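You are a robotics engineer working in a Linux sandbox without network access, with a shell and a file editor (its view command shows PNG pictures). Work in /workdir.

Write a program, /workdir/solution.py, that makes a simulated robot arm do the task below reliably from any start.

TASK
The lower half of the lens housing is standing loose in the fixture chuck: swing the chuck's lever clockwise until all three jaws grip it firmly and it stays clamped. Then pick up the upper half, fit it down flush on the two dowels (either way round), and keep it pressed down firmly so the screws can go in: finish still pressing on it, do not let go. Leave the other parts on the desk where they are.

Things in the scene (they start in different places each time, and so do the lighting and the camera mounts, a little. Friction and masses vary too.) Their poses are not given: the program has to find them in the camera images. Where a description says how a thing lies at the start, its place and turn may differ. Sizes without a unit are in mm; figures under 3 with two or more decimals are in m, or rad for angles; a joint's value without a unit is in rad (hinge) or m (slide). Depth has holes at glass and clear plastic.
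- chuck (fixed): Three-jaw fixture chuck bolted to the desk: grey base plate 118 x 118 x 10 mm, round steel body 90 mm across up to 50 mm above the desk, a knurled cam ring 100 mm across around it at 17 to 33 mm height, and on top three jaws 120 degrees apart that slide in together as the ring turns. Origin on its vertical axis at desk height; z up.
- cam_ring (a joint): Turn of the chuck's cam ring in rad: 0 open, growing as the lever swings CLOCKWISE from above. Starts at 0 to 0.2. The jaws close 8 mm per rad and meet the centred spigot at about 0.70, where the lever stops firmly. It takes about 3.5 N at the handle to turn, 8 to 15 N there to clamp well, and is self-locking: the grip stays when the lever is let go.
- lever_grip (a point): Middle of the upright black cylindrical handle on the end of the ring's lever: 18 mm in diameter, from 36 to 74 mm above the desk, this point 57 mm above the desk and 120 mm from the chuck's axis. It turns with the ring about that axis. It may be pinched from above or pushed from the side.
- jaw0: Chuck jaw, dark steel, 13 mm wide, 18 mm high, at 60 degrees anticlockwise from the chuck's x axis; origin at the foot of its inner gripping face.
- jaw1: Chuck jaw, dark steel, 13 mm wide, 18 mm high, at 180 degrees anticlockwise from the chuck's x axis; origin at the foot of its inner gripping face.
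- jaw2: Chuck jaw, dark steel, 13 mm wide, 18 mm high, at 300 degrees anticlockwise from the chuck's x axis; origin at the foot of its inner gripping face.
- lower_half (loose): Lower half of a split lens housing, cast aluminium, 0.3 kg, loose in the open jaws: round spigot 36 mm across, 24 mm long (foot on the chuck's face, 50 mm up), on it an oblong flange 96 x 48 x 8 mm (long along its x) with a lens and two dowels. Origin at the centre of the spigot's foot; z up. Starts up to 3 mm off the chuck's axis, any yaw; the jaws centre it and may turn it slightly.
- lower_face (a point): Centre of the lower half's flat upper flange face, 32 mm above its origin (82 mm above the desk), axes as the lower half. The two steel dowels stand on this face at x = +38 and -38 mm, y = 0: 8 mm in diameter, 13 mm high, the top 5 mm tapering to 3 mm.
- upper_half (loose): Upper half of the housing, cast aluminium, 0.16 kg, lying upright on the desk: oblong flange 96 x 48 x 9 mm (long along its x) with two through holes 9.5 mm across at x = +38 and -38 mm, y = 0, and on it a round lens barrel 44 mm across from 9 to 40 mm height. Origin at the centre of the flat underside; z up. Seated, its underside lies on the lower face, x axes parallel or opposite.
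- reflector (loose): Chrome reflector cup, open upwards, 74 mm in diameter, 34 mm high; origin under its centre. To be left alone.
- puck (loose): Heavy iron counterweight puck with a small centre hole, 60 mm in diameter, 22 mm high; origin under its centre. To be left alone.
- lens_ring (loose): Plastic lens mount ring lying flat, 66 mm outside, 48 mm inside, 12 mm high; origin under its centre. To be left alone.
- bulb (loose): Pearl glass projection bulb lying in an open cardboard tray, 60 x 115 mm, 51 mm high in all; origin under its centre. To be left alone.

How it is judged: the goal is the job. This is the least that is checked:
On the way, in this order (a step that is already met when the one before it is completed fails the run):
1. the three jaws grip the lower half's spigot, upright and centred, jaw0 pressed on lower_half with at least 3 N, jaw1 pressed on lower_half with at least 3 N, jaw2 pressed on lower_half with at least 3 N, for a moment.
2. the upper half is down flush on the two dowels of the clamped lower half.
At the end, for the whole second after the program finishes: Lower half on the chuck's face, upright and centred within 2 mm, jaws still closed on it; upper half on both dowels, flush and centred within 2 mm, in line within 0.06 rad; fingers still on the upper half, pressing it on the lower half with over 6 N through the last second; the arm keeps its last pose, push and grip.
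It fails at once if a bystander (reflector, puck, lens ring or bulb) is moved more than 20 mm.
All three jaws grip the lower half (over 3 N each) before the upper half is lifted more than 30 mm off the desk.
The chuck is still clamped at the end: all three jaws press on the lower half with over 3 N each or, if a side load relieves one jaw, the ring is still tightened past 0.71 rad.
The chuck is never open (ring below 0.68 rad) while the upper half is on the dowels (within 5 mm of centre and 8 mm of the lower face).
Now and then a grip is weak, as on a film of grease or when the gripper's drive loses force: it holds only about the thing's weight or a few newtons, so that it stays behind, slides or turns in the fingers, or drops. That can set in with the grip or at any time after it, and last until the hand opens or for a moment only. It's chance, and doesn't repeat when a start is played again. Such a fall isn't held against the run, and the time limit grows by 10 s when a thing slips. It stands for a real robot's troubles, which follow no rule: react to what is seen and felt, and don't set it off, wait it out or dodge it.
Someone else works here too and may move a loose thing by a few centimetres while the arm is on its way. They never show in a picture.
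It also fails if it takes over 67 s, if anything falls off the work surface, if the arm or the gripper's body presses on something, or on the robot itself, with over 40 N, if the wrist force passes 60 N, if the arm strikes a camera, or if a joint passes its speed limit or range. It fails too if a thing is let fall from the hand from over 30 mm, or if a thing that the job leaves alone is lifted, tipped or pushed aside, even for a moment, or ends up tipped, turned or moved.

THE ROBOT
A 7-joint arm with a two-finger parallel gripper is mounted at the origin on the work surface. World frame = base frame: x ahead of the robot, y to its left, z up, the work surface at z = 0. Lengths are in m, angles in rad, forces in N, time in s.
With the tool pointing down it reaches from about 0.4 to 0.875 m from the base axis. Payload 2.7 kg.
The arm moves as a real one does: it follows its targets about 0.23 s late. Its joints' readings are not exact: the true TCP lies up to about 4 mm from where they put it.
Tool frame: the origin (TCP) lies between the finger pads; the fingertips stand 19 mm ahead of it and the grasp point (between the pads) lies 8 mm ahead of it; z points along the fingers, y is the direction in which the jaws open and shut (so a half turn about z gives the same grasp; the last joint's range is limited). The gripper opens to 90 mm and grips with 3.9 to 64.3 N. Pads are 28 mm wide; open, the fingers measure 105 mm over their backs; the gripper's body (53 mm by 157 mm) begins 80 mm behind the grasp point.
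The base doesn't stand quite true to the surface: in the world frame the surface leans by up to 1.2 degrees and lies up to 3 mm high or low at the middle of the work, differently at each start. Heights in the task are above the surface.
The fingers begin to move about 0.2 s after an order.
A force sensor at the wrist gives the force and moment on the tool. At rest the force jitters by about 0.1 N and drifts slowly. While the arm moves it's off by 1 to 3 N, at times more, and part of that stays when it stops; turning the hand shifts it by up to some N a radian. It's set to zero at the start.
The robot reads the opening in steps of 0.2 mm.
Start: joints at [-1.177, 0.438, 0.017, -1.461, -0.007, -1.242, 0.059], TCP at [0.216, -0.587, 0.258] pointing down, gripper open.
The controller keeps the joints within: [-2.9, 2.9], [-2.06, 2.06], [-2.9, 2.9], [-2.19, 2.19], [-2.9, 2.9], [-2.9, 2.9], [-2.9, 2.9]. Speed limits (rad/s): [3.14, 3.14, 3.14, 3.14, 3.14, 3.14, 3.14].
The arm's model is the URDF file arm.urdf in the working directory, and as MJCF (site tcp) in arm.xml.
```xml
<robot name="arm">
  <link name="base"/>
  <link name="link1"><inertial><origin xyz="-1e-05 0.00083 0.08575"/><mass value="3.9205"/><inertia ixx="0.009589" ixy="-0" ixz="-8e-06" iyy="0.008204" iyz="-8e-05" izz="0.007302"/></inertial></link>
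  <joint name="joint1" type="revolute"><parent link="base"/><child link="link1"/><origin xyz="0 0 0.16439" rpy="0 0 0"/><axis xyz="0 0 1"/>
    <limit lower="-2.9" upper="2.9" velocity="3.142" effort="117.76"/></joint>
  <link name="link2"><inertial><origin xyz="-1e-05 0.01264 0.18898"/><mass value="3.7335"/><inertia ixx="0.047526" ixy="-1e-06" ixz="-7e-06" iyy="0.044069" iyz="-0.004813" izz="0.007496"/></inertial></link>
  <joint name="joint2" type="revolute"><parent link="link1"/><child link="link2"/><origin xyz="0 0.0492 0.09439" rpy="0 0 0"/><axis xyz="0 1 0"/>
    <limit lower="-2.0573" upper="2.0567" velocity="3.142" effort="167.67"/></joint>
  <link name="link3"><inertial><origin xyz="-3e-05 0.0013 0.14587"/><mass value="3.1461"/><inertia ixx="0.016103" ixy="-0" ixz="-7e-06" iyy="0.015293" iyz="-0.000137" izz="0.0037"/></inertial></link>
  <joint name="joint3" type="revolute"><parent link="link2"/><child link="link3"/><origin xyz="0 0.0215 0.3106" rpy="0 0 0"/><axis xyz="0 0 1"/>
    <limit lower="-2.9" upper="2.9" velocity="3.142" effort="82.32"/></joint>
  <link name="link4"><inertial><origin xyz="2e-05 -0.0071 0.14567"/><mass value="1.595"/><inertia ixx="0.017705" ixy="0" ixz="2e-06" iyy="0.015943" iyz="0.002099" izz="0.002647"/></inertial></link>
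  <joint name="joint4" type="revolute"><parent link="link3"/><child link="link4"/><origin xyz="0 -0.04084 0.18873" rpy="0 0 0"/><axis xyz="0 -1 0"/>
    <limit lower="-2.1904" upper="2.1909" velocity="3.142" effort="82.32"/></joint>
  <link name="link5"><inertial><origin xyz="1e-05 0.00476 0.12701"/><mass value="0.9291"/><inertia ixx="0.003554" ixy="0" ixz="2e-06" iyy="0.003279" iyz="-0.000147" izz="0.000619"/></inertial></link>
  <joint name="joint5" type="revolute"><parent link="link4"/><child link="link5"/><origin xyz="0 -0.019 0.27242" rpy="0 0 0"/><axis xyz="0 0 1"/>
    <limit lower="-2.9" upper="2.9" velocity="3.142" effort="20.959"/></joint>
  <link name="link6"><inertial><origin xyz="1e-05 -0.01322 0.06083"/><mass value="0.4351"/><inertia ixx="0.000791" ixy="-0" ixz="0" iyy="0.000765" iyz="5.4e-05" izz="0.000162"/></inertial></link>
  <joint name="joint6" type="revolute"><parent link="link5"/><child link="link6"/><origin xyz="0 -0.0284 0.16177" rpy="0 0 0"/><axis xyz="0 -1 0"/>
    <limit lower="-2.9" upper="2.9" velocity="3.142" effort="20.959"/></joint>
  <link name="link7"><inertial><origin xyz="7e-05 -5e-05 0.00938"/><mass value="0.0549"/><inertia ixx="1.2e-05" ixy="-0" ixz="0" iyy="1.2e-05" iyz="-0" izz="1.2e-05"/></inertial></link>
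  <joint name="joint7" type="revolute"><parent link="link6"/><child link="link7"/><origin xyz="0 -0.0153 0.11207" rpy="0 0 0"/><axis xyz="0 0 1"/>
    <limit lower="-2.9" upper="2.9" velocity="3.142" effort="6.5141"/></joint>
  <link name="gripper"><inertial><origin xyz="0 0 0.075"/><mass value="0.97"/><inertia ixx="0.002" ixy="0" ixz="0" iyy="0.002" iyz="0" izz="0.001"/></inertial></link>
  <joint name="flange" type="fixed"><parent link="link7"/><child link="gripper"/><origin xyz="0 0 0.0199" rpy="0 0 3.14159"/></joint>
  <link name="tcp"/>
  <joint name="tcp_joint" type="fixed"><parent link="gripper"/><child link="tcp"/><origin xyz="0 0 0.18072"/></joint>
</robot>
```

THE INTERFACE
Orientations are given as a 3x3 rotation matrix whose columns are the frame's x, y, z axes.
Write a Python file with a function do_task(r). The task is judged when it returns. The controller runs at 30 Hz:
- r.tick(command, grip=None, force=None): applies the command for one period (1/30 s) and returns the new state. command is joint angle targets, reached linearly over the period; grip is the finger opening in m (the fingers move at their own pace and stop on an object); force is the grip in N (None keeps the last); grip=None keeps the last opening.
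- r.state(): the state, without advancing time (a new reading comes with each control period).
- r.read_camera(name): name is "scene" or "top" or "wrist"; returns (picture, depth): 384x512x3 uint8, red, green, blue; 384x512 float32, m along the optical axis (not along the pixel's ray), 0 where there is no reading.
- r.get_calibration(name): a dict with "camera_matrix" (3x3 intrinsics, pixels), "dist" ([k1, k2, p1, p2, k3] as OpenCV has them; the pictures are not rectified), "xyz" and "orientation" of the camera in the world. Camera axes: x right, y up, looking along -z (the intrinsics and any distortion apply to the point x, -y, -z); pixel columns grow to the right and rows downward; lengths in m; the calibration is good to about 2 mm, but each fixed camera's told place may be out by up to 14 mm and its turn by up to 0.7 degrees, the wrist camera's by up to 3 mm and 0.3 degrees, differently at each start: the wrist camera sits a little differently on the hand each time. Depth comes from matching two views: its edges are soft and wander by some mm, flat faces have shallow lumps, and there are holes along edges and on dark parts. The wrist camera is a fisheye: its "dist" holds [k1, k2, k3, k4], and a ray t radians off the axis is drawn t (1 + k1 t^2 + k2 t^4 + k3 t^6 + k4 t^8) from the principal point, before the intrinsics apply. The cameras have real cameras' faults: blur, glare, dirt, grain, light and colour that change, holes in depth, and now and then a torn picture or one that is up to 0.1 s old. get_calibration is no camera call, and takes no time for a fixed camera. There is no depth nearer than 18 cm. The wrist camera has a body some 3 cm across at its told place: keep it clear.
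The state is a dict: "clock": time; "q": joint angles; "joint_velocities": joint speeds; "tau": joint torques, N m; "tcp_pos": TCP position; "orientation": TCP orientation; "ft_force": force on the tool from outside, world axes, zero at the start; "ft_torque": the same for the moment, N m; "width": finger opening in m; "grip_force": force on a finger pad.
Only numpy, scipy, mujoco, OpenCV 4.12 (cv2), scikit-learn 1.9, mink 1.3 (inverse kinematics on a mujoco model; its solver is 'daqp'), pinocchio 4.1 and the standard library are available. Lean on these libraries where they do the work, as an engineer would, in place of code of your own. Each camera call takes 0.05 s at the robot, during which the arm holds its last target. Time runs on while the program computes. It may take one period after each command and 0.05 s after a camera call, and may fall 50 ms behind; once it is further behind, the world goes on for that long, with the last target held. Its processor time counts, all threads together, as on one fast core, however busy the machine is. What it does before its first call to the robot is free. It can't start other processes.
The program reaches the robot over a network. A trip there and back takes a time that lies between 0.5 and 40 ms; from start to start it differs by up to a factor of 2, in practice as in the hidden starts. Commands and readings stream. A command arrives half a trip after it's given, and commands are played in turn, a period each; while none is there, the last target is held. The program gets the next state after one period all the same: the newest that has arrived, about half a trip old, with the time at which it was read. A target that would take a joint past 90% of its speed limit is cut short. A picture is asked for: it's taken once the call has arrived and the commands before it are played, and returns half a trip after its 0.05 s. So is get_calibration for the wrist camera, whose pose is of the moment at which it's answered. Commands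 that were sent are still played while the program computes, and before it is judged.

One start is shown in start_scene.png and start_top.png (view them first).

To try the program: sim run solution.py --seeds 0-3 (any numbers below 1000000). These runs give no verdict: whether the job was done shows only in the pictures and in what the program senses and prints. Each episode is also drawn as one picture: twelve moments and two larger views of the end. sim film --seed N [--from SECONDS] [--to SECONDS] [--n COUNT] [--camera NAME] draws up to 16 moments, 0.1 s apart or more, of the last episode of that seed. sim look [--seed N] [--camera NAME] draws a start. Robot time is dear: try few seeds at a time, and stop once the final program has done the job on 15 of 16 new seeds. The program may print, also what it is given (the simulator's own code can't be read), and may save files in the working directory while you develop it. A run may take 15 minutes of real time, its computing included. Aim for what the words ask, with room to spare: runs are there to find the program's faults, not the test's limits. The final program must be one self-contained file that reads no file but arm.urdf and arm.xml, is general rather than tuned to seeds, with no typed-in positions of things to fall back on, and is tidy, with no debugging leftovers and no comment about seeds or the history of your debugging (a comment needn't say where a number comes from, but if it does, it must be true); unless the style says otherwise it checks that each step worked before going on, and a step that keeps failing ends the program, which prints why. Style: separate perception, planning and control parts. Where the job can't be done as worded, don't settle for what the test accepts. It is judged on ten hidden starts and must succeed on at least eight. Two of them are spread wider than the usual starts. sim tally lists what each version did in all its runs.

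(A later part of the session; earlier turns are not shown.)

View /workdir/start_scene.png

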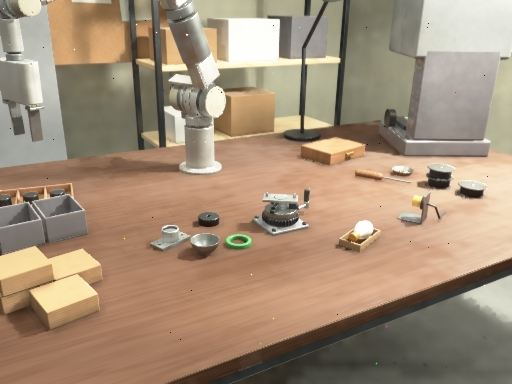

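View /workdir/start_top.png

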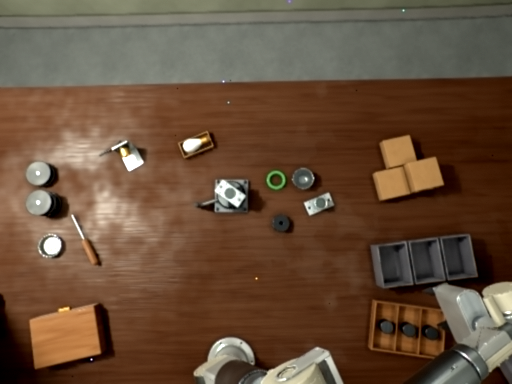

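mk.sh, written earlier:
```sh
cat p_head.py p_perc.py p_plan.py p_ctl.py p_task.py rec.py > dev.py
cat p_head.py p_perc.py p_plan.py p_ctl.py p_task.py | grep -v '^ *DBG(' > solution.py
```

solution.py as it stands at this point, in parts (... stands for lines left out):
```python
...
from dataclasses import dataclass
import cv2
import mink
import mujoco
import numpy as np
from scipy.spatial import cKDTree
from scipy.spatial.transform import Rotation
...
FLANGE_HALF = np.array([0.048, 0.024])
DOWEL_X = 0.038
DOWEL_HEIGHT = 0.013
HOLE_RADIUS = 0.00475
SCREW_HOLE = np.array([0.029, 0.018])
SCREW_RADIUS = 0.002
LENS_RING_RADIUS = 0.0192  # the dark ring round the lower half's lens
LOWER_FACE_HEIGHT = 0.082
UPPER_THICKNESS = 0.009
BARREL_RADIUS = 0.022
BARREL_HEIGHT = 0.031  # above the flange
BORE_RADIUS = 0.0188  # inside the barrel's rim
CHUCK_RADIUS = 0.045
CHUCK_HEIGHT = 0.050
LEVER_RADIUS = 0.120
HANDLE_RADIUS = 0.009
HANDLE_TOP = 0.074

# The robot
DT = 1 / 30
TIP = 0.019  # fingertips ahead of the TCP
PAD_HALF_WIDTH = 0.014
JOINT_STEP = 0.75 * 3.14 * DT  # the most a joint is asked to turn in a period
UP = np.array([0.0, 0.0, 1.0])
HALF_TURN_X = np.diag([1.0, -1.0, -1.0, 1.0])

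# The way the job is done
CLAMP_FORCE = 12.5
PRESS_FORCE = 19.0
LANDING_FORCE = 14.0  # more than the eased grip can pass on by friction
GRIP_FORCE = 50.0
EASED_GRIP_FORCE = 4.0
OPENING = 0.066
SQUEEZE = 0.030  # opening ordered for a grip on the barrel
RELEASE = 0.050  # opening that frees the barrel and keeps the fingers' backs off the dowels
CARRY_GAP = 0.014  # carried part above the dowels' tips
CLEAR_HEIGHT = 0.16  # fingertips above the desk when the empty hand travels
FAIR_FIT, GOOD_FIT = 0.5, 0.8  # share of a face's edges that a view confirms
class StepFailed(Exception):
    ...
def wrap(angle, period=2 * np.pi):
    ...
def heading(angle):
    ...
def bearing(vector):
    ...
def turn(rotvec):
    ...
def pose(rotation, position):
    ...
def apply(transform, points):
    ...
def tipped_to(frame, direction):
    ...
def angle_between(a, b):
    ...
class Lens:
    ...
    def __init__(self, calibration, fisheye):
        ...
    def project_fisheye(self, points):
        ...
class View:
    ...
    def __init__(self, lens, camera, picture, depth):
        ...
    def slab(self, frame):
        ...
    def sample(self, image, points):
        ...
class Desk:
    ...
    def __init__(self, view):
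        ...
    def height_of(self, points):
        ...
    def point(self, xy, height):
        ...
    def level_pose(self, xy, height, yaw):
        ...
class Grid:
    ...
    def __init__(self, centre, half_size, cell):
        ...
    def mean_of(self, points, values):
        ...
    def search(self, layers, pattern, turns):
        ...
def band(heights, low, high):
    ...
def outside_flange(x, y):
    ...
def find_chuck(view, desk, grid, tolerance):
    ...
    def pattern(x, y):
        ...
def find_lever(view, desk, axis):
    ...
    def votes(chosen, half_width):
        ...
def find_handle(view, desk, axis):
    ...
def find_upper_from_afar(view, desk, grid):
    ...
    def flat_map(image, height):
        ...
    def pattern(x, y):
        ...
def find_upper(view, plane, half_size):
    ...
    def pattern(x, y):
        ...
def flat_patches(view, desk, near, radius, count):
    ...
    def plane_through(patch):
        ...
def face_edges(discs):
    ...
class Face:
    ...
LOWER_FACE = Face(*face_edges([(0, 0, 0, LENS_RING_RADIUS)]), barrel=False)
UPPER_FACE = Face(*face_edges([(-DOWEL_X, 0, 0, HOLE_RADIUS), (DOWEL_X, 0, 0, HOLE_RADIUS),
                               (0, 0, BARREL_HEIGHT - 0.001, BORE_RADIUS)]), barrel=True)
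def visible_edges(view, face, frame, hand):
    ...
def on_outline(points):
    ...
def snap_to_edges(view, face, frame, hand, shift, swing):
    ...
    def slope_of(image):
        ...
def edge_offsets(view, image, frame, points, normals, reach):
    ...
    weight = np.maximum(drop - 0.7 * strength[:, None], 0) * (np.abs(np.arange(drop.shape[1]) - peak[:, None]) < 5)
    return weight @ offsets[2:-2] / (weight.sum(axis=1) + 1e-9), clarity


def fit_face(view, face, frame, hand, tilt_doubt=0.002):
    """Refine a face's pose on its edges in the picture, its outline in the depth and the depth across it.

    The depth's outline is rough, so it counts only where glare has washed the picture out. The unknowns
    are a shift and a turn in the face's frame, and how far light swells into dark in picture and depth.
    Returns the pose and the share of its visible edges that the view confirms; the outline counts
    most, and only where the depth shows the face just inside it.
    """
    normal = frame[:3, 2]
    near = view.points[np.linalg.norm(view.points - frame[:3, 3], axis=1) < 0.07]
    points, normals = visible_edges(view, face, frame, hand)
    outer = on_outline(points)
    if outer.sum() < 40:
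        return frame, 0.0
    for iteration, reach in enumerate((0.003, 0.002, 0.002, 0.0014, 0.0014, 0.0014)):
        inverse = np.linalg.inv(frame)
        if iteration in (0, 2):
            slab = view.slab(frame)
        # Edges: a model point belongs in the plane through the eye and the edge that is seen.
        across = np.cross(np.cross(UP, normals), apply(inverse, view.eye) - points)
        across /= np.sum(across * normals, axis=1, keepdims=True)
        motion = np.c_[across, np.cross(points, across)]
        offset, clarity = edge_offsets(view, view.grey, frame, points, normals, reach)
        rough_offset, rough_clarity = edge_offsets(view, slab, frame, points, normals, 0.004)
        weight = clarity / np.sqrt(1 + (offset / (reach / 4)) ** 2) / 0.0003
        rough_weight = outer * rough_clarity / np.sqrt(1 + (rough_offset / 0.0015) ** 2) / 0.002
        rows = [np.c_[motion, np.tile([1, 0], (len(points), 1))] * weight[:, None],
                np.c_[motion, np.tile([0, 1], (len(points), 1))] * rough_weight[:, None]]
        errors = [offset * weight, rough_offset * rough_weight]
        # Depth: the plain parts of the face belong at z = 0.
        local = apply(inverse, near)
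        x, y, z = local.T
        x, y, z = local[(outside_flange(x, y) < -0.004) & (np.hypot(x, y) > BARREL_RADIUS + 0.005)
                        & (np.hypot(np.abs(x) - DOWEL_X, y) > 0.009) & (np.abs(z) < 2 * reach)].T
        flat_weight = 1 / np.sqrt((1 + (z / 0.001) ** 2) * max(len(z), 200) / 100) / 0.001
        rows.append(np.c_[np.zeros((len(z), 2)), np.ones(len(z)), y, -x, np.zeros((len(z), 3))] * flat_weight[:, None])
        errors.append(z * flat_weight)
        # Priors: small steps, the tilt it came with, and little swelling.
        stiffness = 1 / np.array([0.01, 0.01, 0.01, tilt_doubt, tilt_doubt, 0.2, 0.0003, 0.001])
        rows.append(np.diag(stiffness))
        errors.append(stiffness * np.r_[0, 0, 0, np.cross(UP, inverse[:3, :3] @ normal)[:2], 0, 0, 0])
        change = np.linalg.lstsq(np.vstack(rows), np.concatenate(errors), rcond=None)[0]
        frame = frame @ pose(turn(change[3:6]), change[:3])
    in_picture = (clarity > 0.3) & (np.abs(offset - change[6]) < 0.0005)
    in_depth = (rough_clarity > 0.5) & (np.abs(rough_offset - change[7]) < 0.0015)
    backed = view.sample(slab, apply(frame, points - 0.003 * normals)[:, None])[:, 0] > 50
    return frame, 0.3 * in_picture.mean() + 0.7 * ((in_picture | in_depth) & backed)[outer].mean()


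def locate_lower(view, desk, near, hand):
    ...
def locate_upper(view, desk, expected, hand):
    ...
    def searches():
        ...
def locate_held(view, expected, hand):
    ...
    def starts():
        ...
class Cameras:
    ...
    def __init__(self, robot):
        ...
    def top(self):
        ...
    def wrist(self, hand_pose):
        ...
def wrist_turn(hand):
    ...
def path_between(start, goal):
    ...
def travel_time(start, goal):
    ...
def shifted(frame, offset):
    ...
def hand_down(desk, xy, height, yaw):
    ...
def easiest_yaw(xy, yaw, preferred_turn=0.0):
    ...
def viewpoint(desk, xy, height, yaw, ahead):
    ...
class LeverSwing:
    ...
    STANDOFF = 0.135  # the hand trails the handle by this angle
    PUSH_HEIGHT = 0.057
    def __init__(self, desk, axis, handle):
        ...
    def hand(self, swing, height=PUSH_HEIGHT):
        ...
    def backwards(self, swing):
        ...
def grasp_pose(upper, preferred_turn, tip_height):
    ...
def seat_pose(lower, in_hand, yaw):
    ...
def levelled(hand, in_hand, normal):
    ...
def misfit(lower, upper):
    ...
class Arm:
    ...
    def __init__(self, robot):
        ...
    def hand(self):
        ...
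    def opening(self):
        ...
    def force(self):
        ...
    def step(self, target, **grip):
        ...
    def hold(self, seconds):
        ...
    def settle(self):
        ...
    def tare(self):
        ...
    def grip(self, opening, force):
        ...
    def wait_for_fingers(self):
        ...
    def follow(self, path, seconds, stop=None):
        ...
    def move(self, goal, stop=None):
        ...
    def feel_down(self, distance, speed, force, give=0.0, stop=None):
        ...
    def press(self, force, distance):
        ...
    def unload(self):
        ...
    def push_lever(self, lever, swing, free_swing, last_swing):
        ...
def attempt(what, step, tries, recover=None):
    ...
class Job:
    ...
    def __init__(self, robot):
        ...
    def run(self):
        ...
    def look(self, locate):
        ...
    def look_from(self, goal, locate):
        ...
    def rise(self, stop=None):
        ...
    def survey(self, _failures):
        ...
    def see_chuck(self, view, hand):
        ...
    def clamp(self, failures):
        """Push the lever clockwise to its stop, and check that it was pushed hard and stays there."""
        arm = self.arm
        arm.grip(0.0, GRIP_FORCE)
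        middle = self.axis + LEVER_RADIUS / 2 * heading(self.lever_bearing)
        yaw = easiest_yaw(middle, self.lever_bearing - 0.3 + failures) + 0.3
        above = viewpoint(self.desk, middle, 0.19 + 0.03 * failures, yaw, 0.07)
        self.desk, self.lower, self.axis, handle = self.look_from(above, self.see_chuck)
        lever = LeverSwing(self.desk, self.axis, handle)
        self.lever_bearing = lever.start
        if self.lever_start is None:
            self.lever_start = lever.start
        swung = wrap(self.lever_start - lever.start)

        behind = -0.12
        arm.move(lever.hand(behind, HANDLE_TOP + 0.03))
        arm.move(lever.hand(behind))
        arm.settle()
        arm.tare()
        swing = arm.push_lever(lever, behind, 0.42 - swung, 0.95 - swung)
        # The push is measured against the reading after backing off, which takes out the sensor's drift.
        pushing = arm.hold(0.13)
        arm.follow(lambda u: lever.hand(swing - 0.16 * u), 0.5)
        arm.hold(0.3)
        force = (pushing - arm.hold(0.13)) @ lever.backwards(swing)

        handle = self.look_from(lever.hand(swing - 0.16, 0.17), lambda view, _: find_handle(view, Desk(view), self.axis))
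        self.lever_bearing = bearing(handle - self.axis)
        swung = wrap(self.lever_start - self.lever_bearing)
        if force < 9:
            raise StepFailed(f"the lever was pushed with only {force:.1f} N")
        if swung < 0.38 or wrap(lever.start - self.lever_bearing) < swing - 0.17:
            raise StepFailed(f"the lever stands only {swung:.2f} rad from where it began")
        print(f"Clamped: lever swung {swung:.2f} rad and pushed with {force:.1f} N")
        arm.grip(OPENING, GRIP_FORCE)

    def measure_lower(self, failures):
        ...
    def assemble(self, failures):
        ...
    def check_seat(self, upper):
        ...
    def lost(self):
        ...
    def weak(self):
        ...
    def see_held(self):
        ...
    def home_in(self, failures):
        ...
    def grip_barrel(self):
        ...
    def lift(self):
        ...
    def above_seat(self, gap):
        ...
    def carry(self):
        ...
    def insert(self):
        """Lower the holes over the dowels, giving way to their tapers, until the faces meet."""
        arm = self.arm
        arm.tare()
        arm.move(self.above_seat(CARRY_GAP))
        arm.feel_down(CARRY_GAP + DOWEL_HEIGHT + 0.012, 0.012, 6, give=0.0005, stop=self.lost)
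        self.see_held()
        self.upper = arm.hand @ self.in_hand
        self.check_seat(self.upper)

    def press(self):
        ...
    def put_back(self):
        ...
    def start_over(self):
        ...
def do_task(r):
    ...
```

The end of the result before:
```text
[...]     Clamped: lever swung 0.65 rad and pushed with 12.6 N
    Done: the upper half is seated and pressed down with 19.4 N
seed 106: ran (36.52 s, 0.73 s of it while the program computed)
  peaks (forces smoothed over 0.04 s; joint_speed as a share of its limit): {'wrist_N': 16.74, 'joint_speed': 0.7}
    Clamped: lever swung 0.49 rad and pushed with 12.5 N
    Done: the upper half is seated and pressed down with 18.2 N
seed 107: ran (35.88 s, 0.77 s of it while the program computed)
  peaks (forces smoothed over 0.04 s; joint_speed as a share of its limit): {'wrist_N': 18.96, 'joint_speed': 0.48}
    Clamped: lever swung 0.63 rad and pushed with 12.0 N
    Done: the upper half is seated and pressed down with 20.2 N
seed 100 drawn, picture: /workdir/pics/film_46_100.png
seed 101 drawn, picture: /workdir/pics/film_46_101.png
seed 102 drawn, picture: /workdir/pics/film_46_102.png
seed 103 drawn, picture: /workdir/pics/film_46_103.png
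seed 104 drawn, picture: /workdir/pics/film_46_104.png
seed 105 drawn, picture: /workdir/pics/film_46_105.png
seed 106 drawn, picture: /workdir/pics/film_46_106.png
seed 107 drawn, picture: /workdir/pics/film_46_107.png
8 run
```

```bash
cd /workdir; cat > ends.py <<'E'
import cv2,sys,glob,numpy as np
I=[]
for f in sorted(glob.glob(sys.argv[1])):
    im=cv2.imread(f); c=cv2.resize(im[825:1015,215:435],None,fx=2,fy=2,interpolation=cv2.INTER_CUBIC); cv2.putText(c,f[-7:-4],(5,25),0,.8,(0,255,255),2); I.append(c)
while len(I)%4: I.append(0*I[0])
cv2.imwrite('m.png',np.vstack([np.hstack(I[i:i+4]) for i in range(0,len(I),4)]))
E
python ends.py 'pics/film_46_*'
python - <<'E'
def sub(s,a,b):
    assert s.count(a)==1,(a,s.count(a)); return s.replace(a,b)
s=open('p_head.py').read(); s=sub(s,"HANDLE_RADIUS = 0.009\n",""); s=sub(s,"# more than the eased grip can pass on by friction","# push that slides the eased fingers down the barrel"); open('p_head.py','w').write(s)
s=open('p_task.py').read()
s=sub(s,"        arm.feel_down(CARRY_GAP + DOWEL_HEIGHT + 0.012, 0.012, 6, give=0.0005, stop=self.lost)\n","""        for distance, speed in ((CARRY_GAP + DOWEL_HEIGHT - 0.002, 0.011), (0.014, 0.005)):
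            if arm.feel_down(distance, speed, 6, give=0.0005, stop=self.lost):
                break
""")
s=sub(s,"        handle = self.look_from(lever.hand(swing - 0.16, 0.17), lambda","        above = lever.hand(swing - 0.16, 0.17)\n        handle = self.look_from(above, lambda")
open('p_task.py','w').write(s)
s=open('p_perc.py').read()
s=sub(s,"so it counts only where glare has washed the picture out. The unknowns","so it matters only when glare has washed the picture out. The unknowns")
open('p_perc.py','w').write(s)
E
sh mk.sh; awk 'length>120' solution.py
```

View /workdir/m.png

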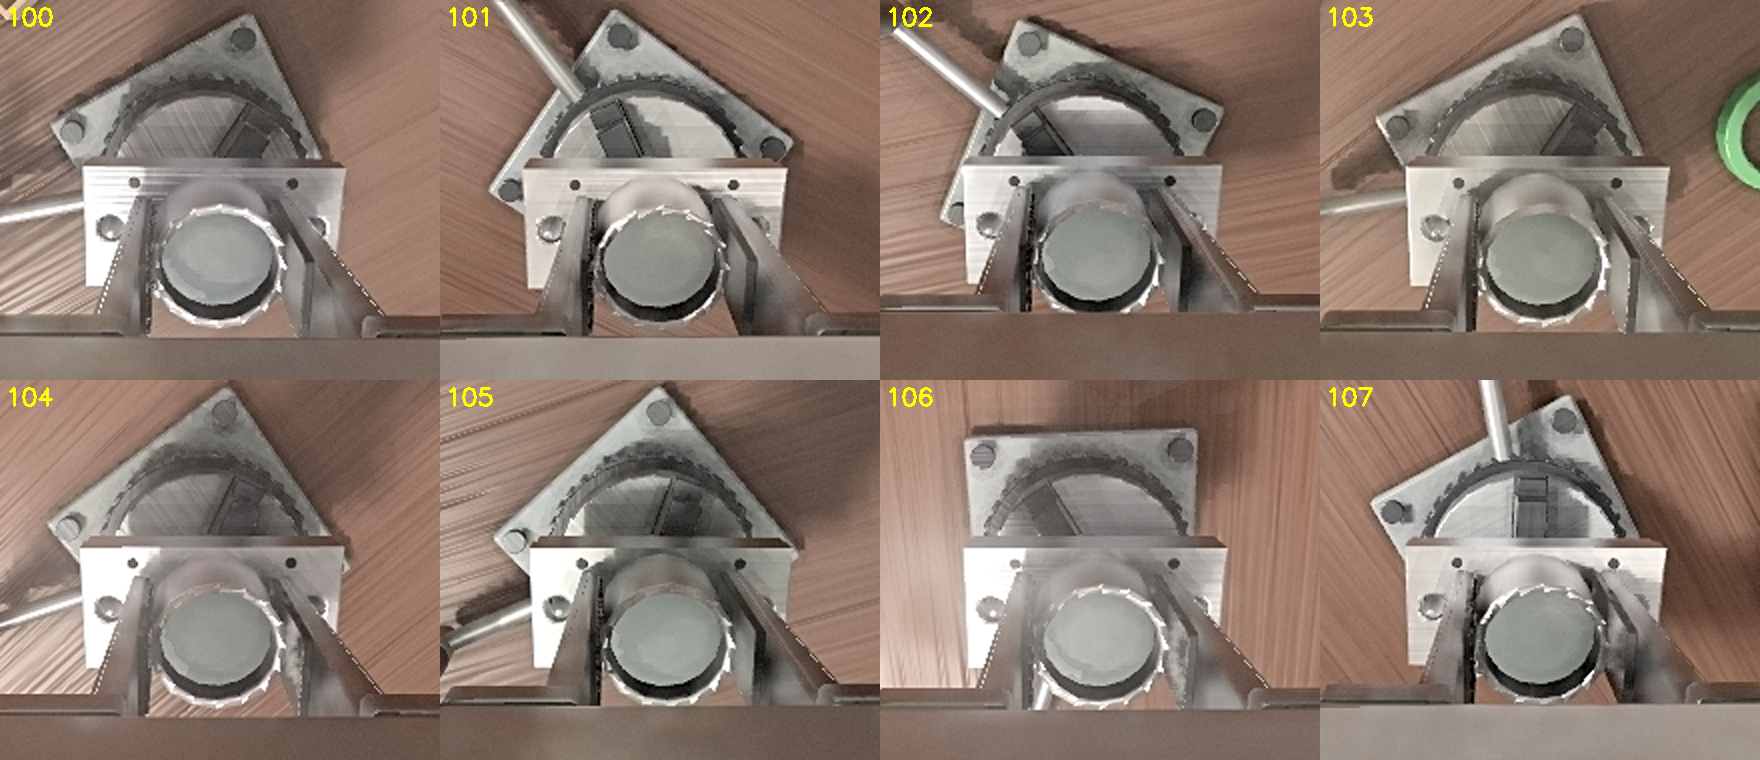

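```bash
cd /workdir; md5sum solution.py; sim run solution.py --seeds 200-207 2>&1 | grep -v 'printed\|drawn'; sim run solution.py --seeds 208-215 2>&1 | grep -v 'printed\|drawn';  python ends.py 'pics/film_*_2[01][0-9].png'
```

View /workdir/m.png

```text
d85efb3fc4b434ff1760fecff2740916  solution.py
seed 200: ran (35.42 s, 1.0 s of it while the program computed)
  peaks (forces smoothed over 0.04 s; joint_speed as a share of its limit): {'wrist_N': 20.77, 'joint_speed': 0.52}
    Clamped: lever swung 0.62 rad and pushed with 12.3 N
    Done: the upper half is seated and pressed down with 21.8 N
seed 201: ran (33.61 s, 0.97 s of it while the program computed)
  peaks (forces smoothed over 0.04 s; joint_speed as a share of its limit): {'wrist_N': 16.41, 'joint_speed': 0.62}
    Clamped: lever swung 0.57 rad and pushed with 12.4 N
    Done: the upper half is seated and pressed down with 17.3 N
seed 202: ran (34.53 s, 0.95 s of it while the program computed)
  peaks (forces smoothed over 0.04 s; joint_speed as a share of its limit): {'wrist_N': 17.44, 'joint_speed': 0.6}
    Clamped: lever swung 0.67 rad and pushed with 12.3 N
    Done: the upper half is seated and pressed down with 18.5 N
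seed 203: ran (43.89 s, 1.0 s of it while the program computed)
  peaks (forces smoothed over 0.04 s; joint_speed as a share of its limit): {'wrist_N': 29.3, 'joint_speed': 0.67}; upsets: ['upper_half was moved 23 mm at 16.2 s']
    Clamped: lever swung 0.66 rad and pushed with 12.5 N
    Trying again at fitting the upper half: the grip on the upper half is too weak to carry it
    Done: the upper half is seated and pressed down with 20.6 N
seed 204: ran (35.34 s, 0.65 s of it while the program computed)
  peaks (forces smoothed over 0.04 s; joint_speed as a share of its limit): {'wrist_N': 17.81, 'joint_speed': 0.52}
    Clamped: lever swung 0.71 rad and pushed with 12.3 N
    Done: the upper half is seated and pressed down with 19.1 N
seed 205: ran (37.3 s, 1.12 s of it while the program computed)
  peaks (forces smoothed over 0.04 s; joint_speed as a share of its limit): {'wrist_N': 20.73, 'joint_speed': 0.46}; upsets: ['upper_half was moved 21 mm at 15.9 s']
    Clamped: lever swung 0.65 rad and pushed with 12.8 N
    Done: the upper half is seated and pressed down with 22.6 N
seed 206: ran (34.78 s, 0.85 s of it while the program computed)
  peaks (forces smoothed over 0.04 s; joint_speed as a share of its limit): {'wrist_N': 18.74, 'joint_speed': 0.67}; upsets: ['upper_half was moved 22 mm at 15.4 s']
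    Clamped: lever swung 0.56 rad and pushed with 12.1 N
    Done: the upper half is seated and pressed down with 19.6 N
seed 207: ran (45.57 s, 1.3 s of it while the program computed)
  peaks (forces smoothed over 0.04 s; joint_speed as a share of its limit): {'wrist_N': 31.42, 'joint_speed': 0.63}; upsets: ['upper_half was moved 16 mm at 1.5 s']
    Clamped: lever swung 0.56 rad and pushed with 12.1 N
    Trying again at fitting the upper half: the upper half slides in the fingers
    Done: the upper half is seated and pressed down with 21.0 N
8 run
seed 208: ran (36.47 s, 1.17 s of it while the program computed)
  peaks (forces smoothed over 0.04 s; joint_speed as a share of its limit): {'wrist_N': 18.71, 'joint_speed': 0.52}
    Clamped: lever swung 0.55 rad and pushed with 12.1 N
    Done: the upper half is seated and pressed down with 19.8 N
seed 209: ran (37.78 s, 0.79 s of it while the program computed)
  peaks (forces smoothed over 0.04 s; joint_speed as a share of its limit): {'wrist_N': 19.05, 'joint_speed': 0.39}
    Clamped: lever swung 0.71 rad and pushed with 11.8 N
    Done: the upper half is seated and pressed down with 20.6 N
seed 210: ran (47.18 s, 0.71 s of it while the program computed)
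  peaks (forces smoothed over 0.04 s; joint_speed as a share of its limit): {'wrist_N': 35.95, 'joint_speed': 0.64}; upsets: ['upper_half was moved 23 mm at 16.8 s']
    Clamped: lever swung 0.72 rad and pushed with 12.2 N
    Trying again at fitting the upper half: the grip on the upper half is too weak to carry it
    Done: the upper half is seated and pressed down with 17.6 N
seed 211: ran (36.78 s, 0.9 s of it while the program computed)
  peaks (forces smoothed over 0.04 s; joint_speed as a share of its limit): {'wrist_N': 20.11, 'joint_speed': 0.69}; upsets: ['upper_half was moved 22 mm at 2.2 s']
    Clamped: lever swung 0.67 rad and pushed with 12.4 N
    Done: the upper half is seated and pressed down with 21.3 N
seed 212: ran (45.7 s, 0.74 s of it while the program computed)
  peaks (forces smoothed over 0.04 s; joint_speed as a share of its limit): {'wrist_N': 28.04, 'joint_speed': 0.43}
    Clamped: lever swung 0.72 rad and pushed with 12.4 N
    Trying again at fitting the upper half: the upper half slides in the fingers
    Done: the upper half is seated and pressed down with 18.7 N
seed 213: ran (40.68 s, 0.8 s of it while the program computed)
  peaks (forces smoothed over 0.04 s; joint_speed as a share of its limit): {'wrist_N': 20.01, 'joint_speed': 0.69}
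    Clamped: lever swung 0.61 rad and pushed with 12.4 N
    Gripping again: the fingers did not tighten on the barrel
    Done: the upper half is seated and pressed down with 19.7 N
seed 214: ran (33.89 s, 0.88 s of it while the program computed)
  peaks (forces smoothed over 0.04 s; joint_speed as a share of its limit): {'wrist_N': 19.52, 'joint_speed': 0.62}; upsets: ['upper_half was moved 24 mm at 14.9 s']
    Clamped: lever swung 0.62 rad and pushed with 12.5 N
    Done: the upper half is seated and pressed down with 20.3 N
seed 215: ran (45.4 s, 0.88 s of it while the program computed)
  peaks (forces smoothed over 0.04 s; joint_speed as a share of its limit): {'wrist_N': 36.78, 'joint_speed': 0.67}; upsets: ['upper_half was moved 25 mm at 1.7 s']
    Clamped: lever swung 0.61 rad and pushed with 12.4 N
    Trying again at fitting the upper half: the upper half slides in the fingers
    Done: the upper half is seated and pressed down with 18.3 N
8 run
```

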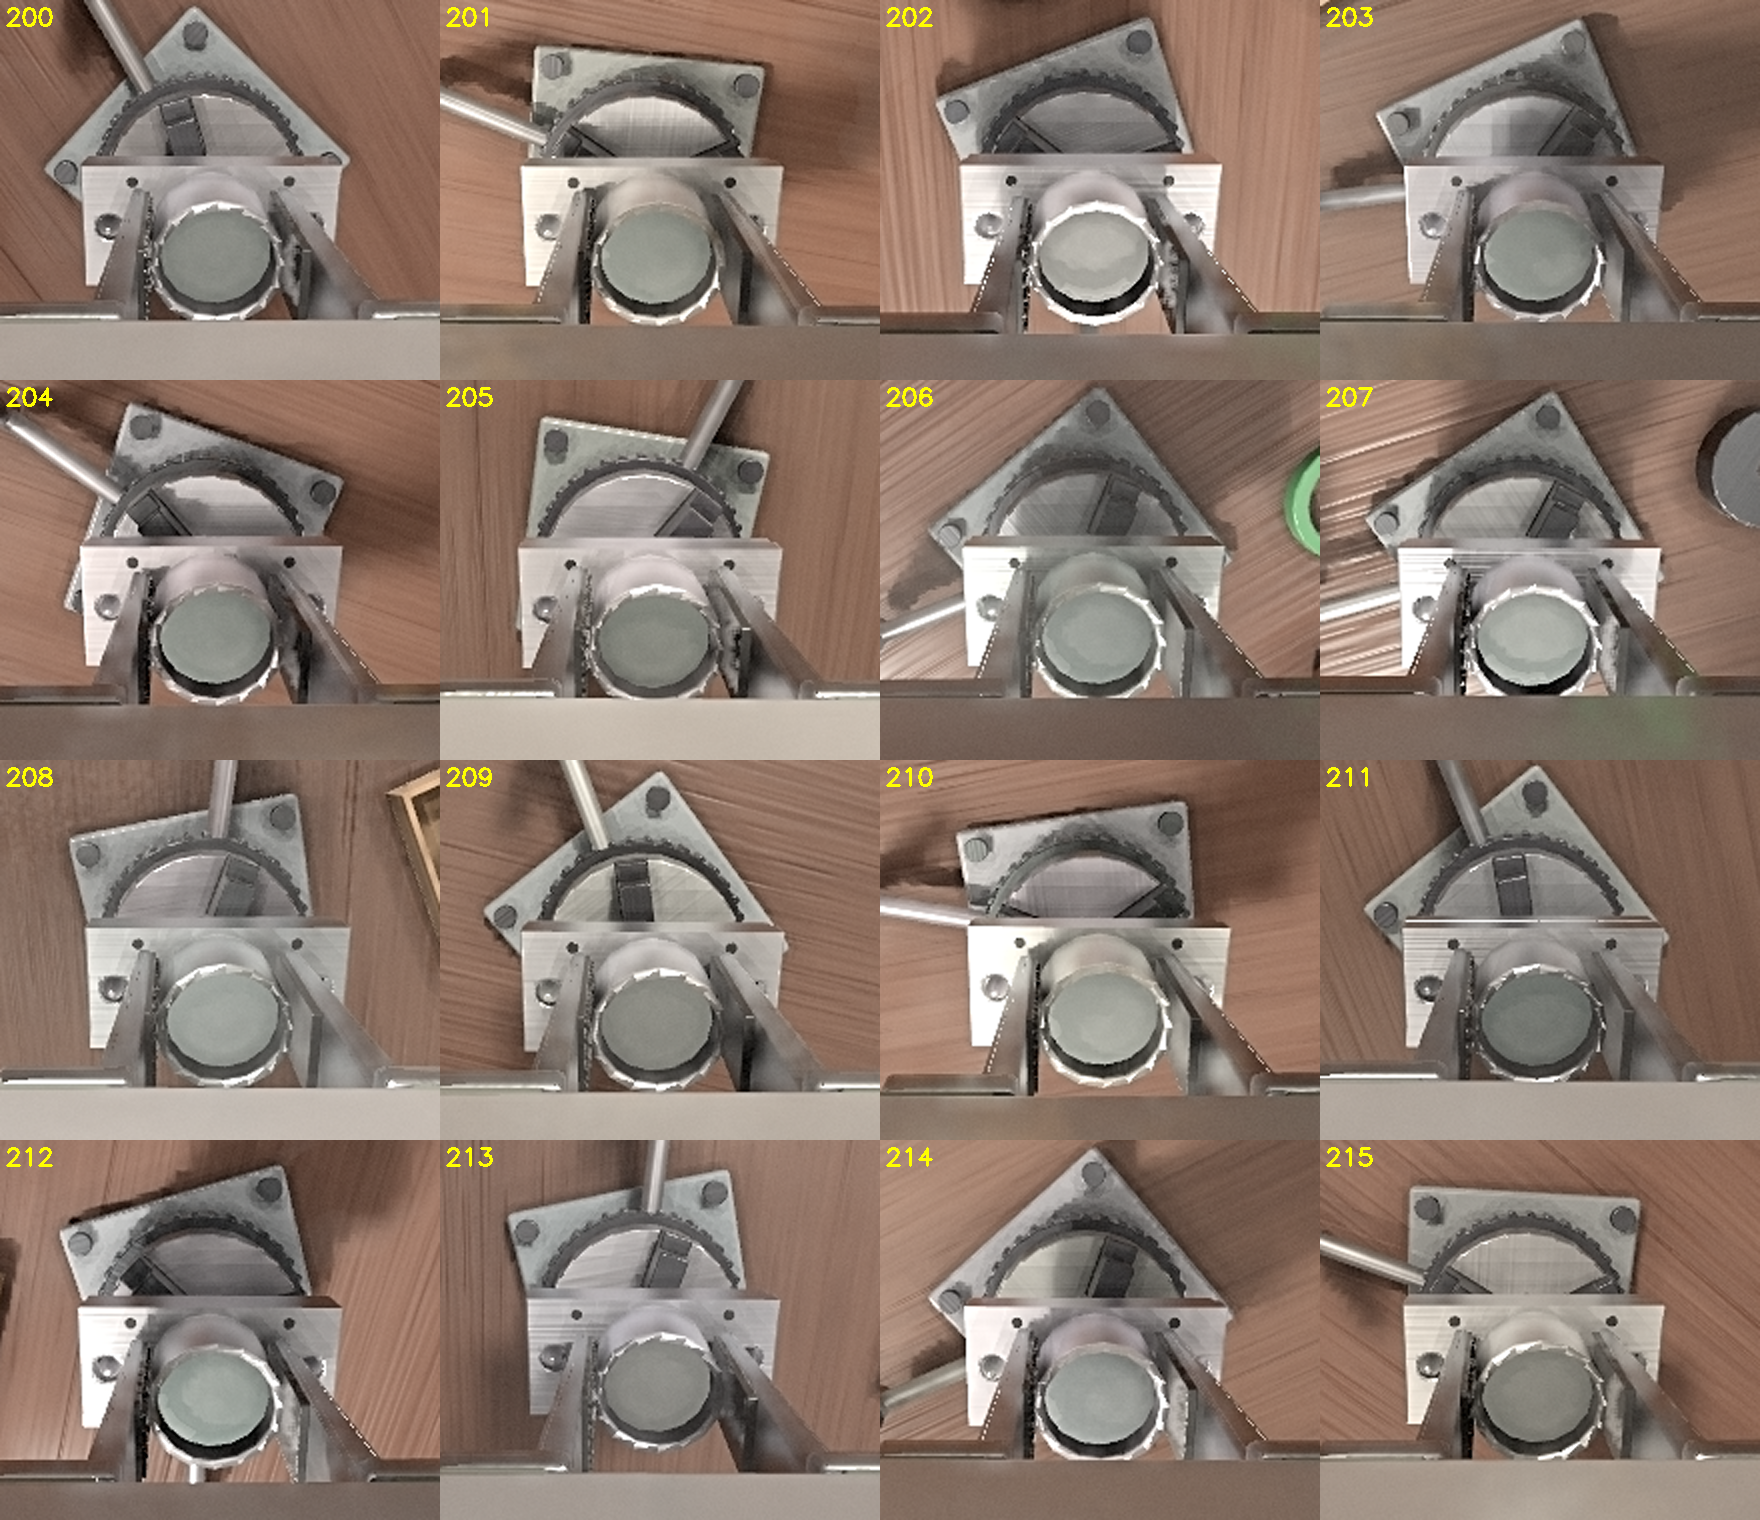

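```bash
cd /workdir; sim film --seed 210 --from 21 --to 36 --n 16 --camera top; cp $(ls -t pics/part_* | head -1) m.png; sim tally; mkdir -p dev && mv p_*.py t[1-5].py v[1-3].py ex*.py core.py grab.py rec.py inj.py dev.py droptest.py mk.sh mode.txt im.py pl.py ends.py o.txt m0.png m1.png d dev/; md5sum solution.py; grep -n 'open(\|DBG\|seed' solution.py
```

View /workdir/m.png

```text
picture: /workdir/pics/part_2_210.png
version 1, grab.py: 2 runs, on seeds 1-2; peak wrist force 0 N, highest fall 0 mm, largest shift of a thing to be left alone 0 mm
version 2, ex1.py: 2 runs, on seeds 5-6; peak wrist force 1 N, highest fall 0 mm, largest shift of a thing to be left alone 0 mm
version 3, grab.py: 12 runs, on seeds 10-21; peak wrist force 0 N, highest fall 0 mm, largest shift of a thing to be left alone 0 mm
version 4, ex2.py: 2 runs, on seeds 5-6; peak wrist force 21 N, highest fall 0 mm, largest shift of a thing to be left alone 0 mm
version 5, dev.py: 4 runs, on seeds 0-3; peak wrist force 18 N, highest fall 0 mm, largest shift of a thing to be left alone 0 mm
version 6, dev.py: 8 runs, on seeds 0,7-13; peak wrist force 22 N, highest fall 0 mm, largest shift of a thing to be left alone 0 mm
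version 7, droptest.py: 4 runs, on seeds 14-17; peak wrist force 61 N, highest fall 52 mm, largest shift of a thing to be left alone 0 mm
version 8, droptest.py: 4 runs, on seeds 14,16,18,20; peak wrist force 28 N, highest fall 70 mm, largest shift of a thing to be left alone 0 mm
version 9, solution.py: 8 runs, on seeds 100-107; peak wrist force 35 N, highest fall 0 mm, largest shift of a thing to be left alone 0 mm
version 10, solution.py as it stands: 16 runs, on seeds 200-215; peak wrist force 37 N, highest fall 0 mm, largest shift of a thing to be left alone 0 mm
d85efb3fc4b434ff1760fecff2740916  solution.py
```

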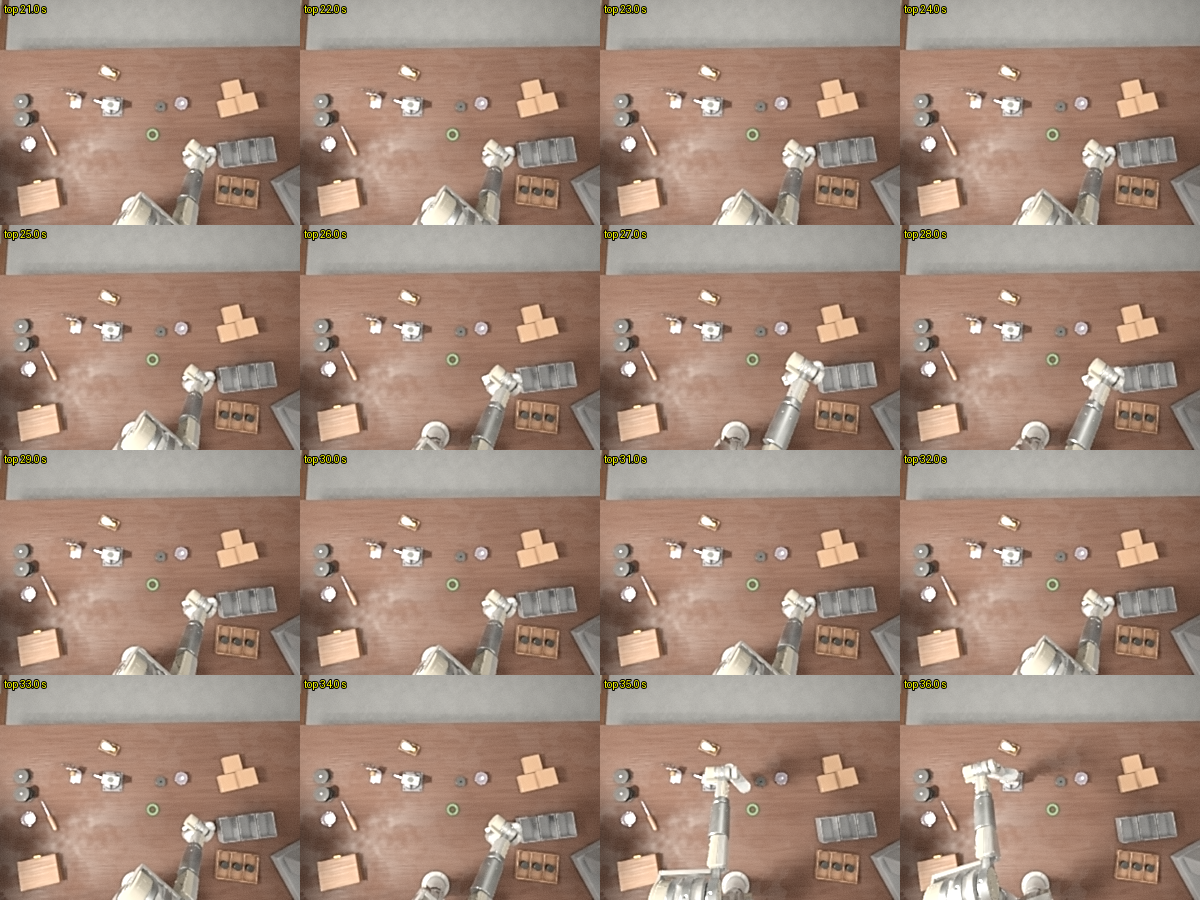

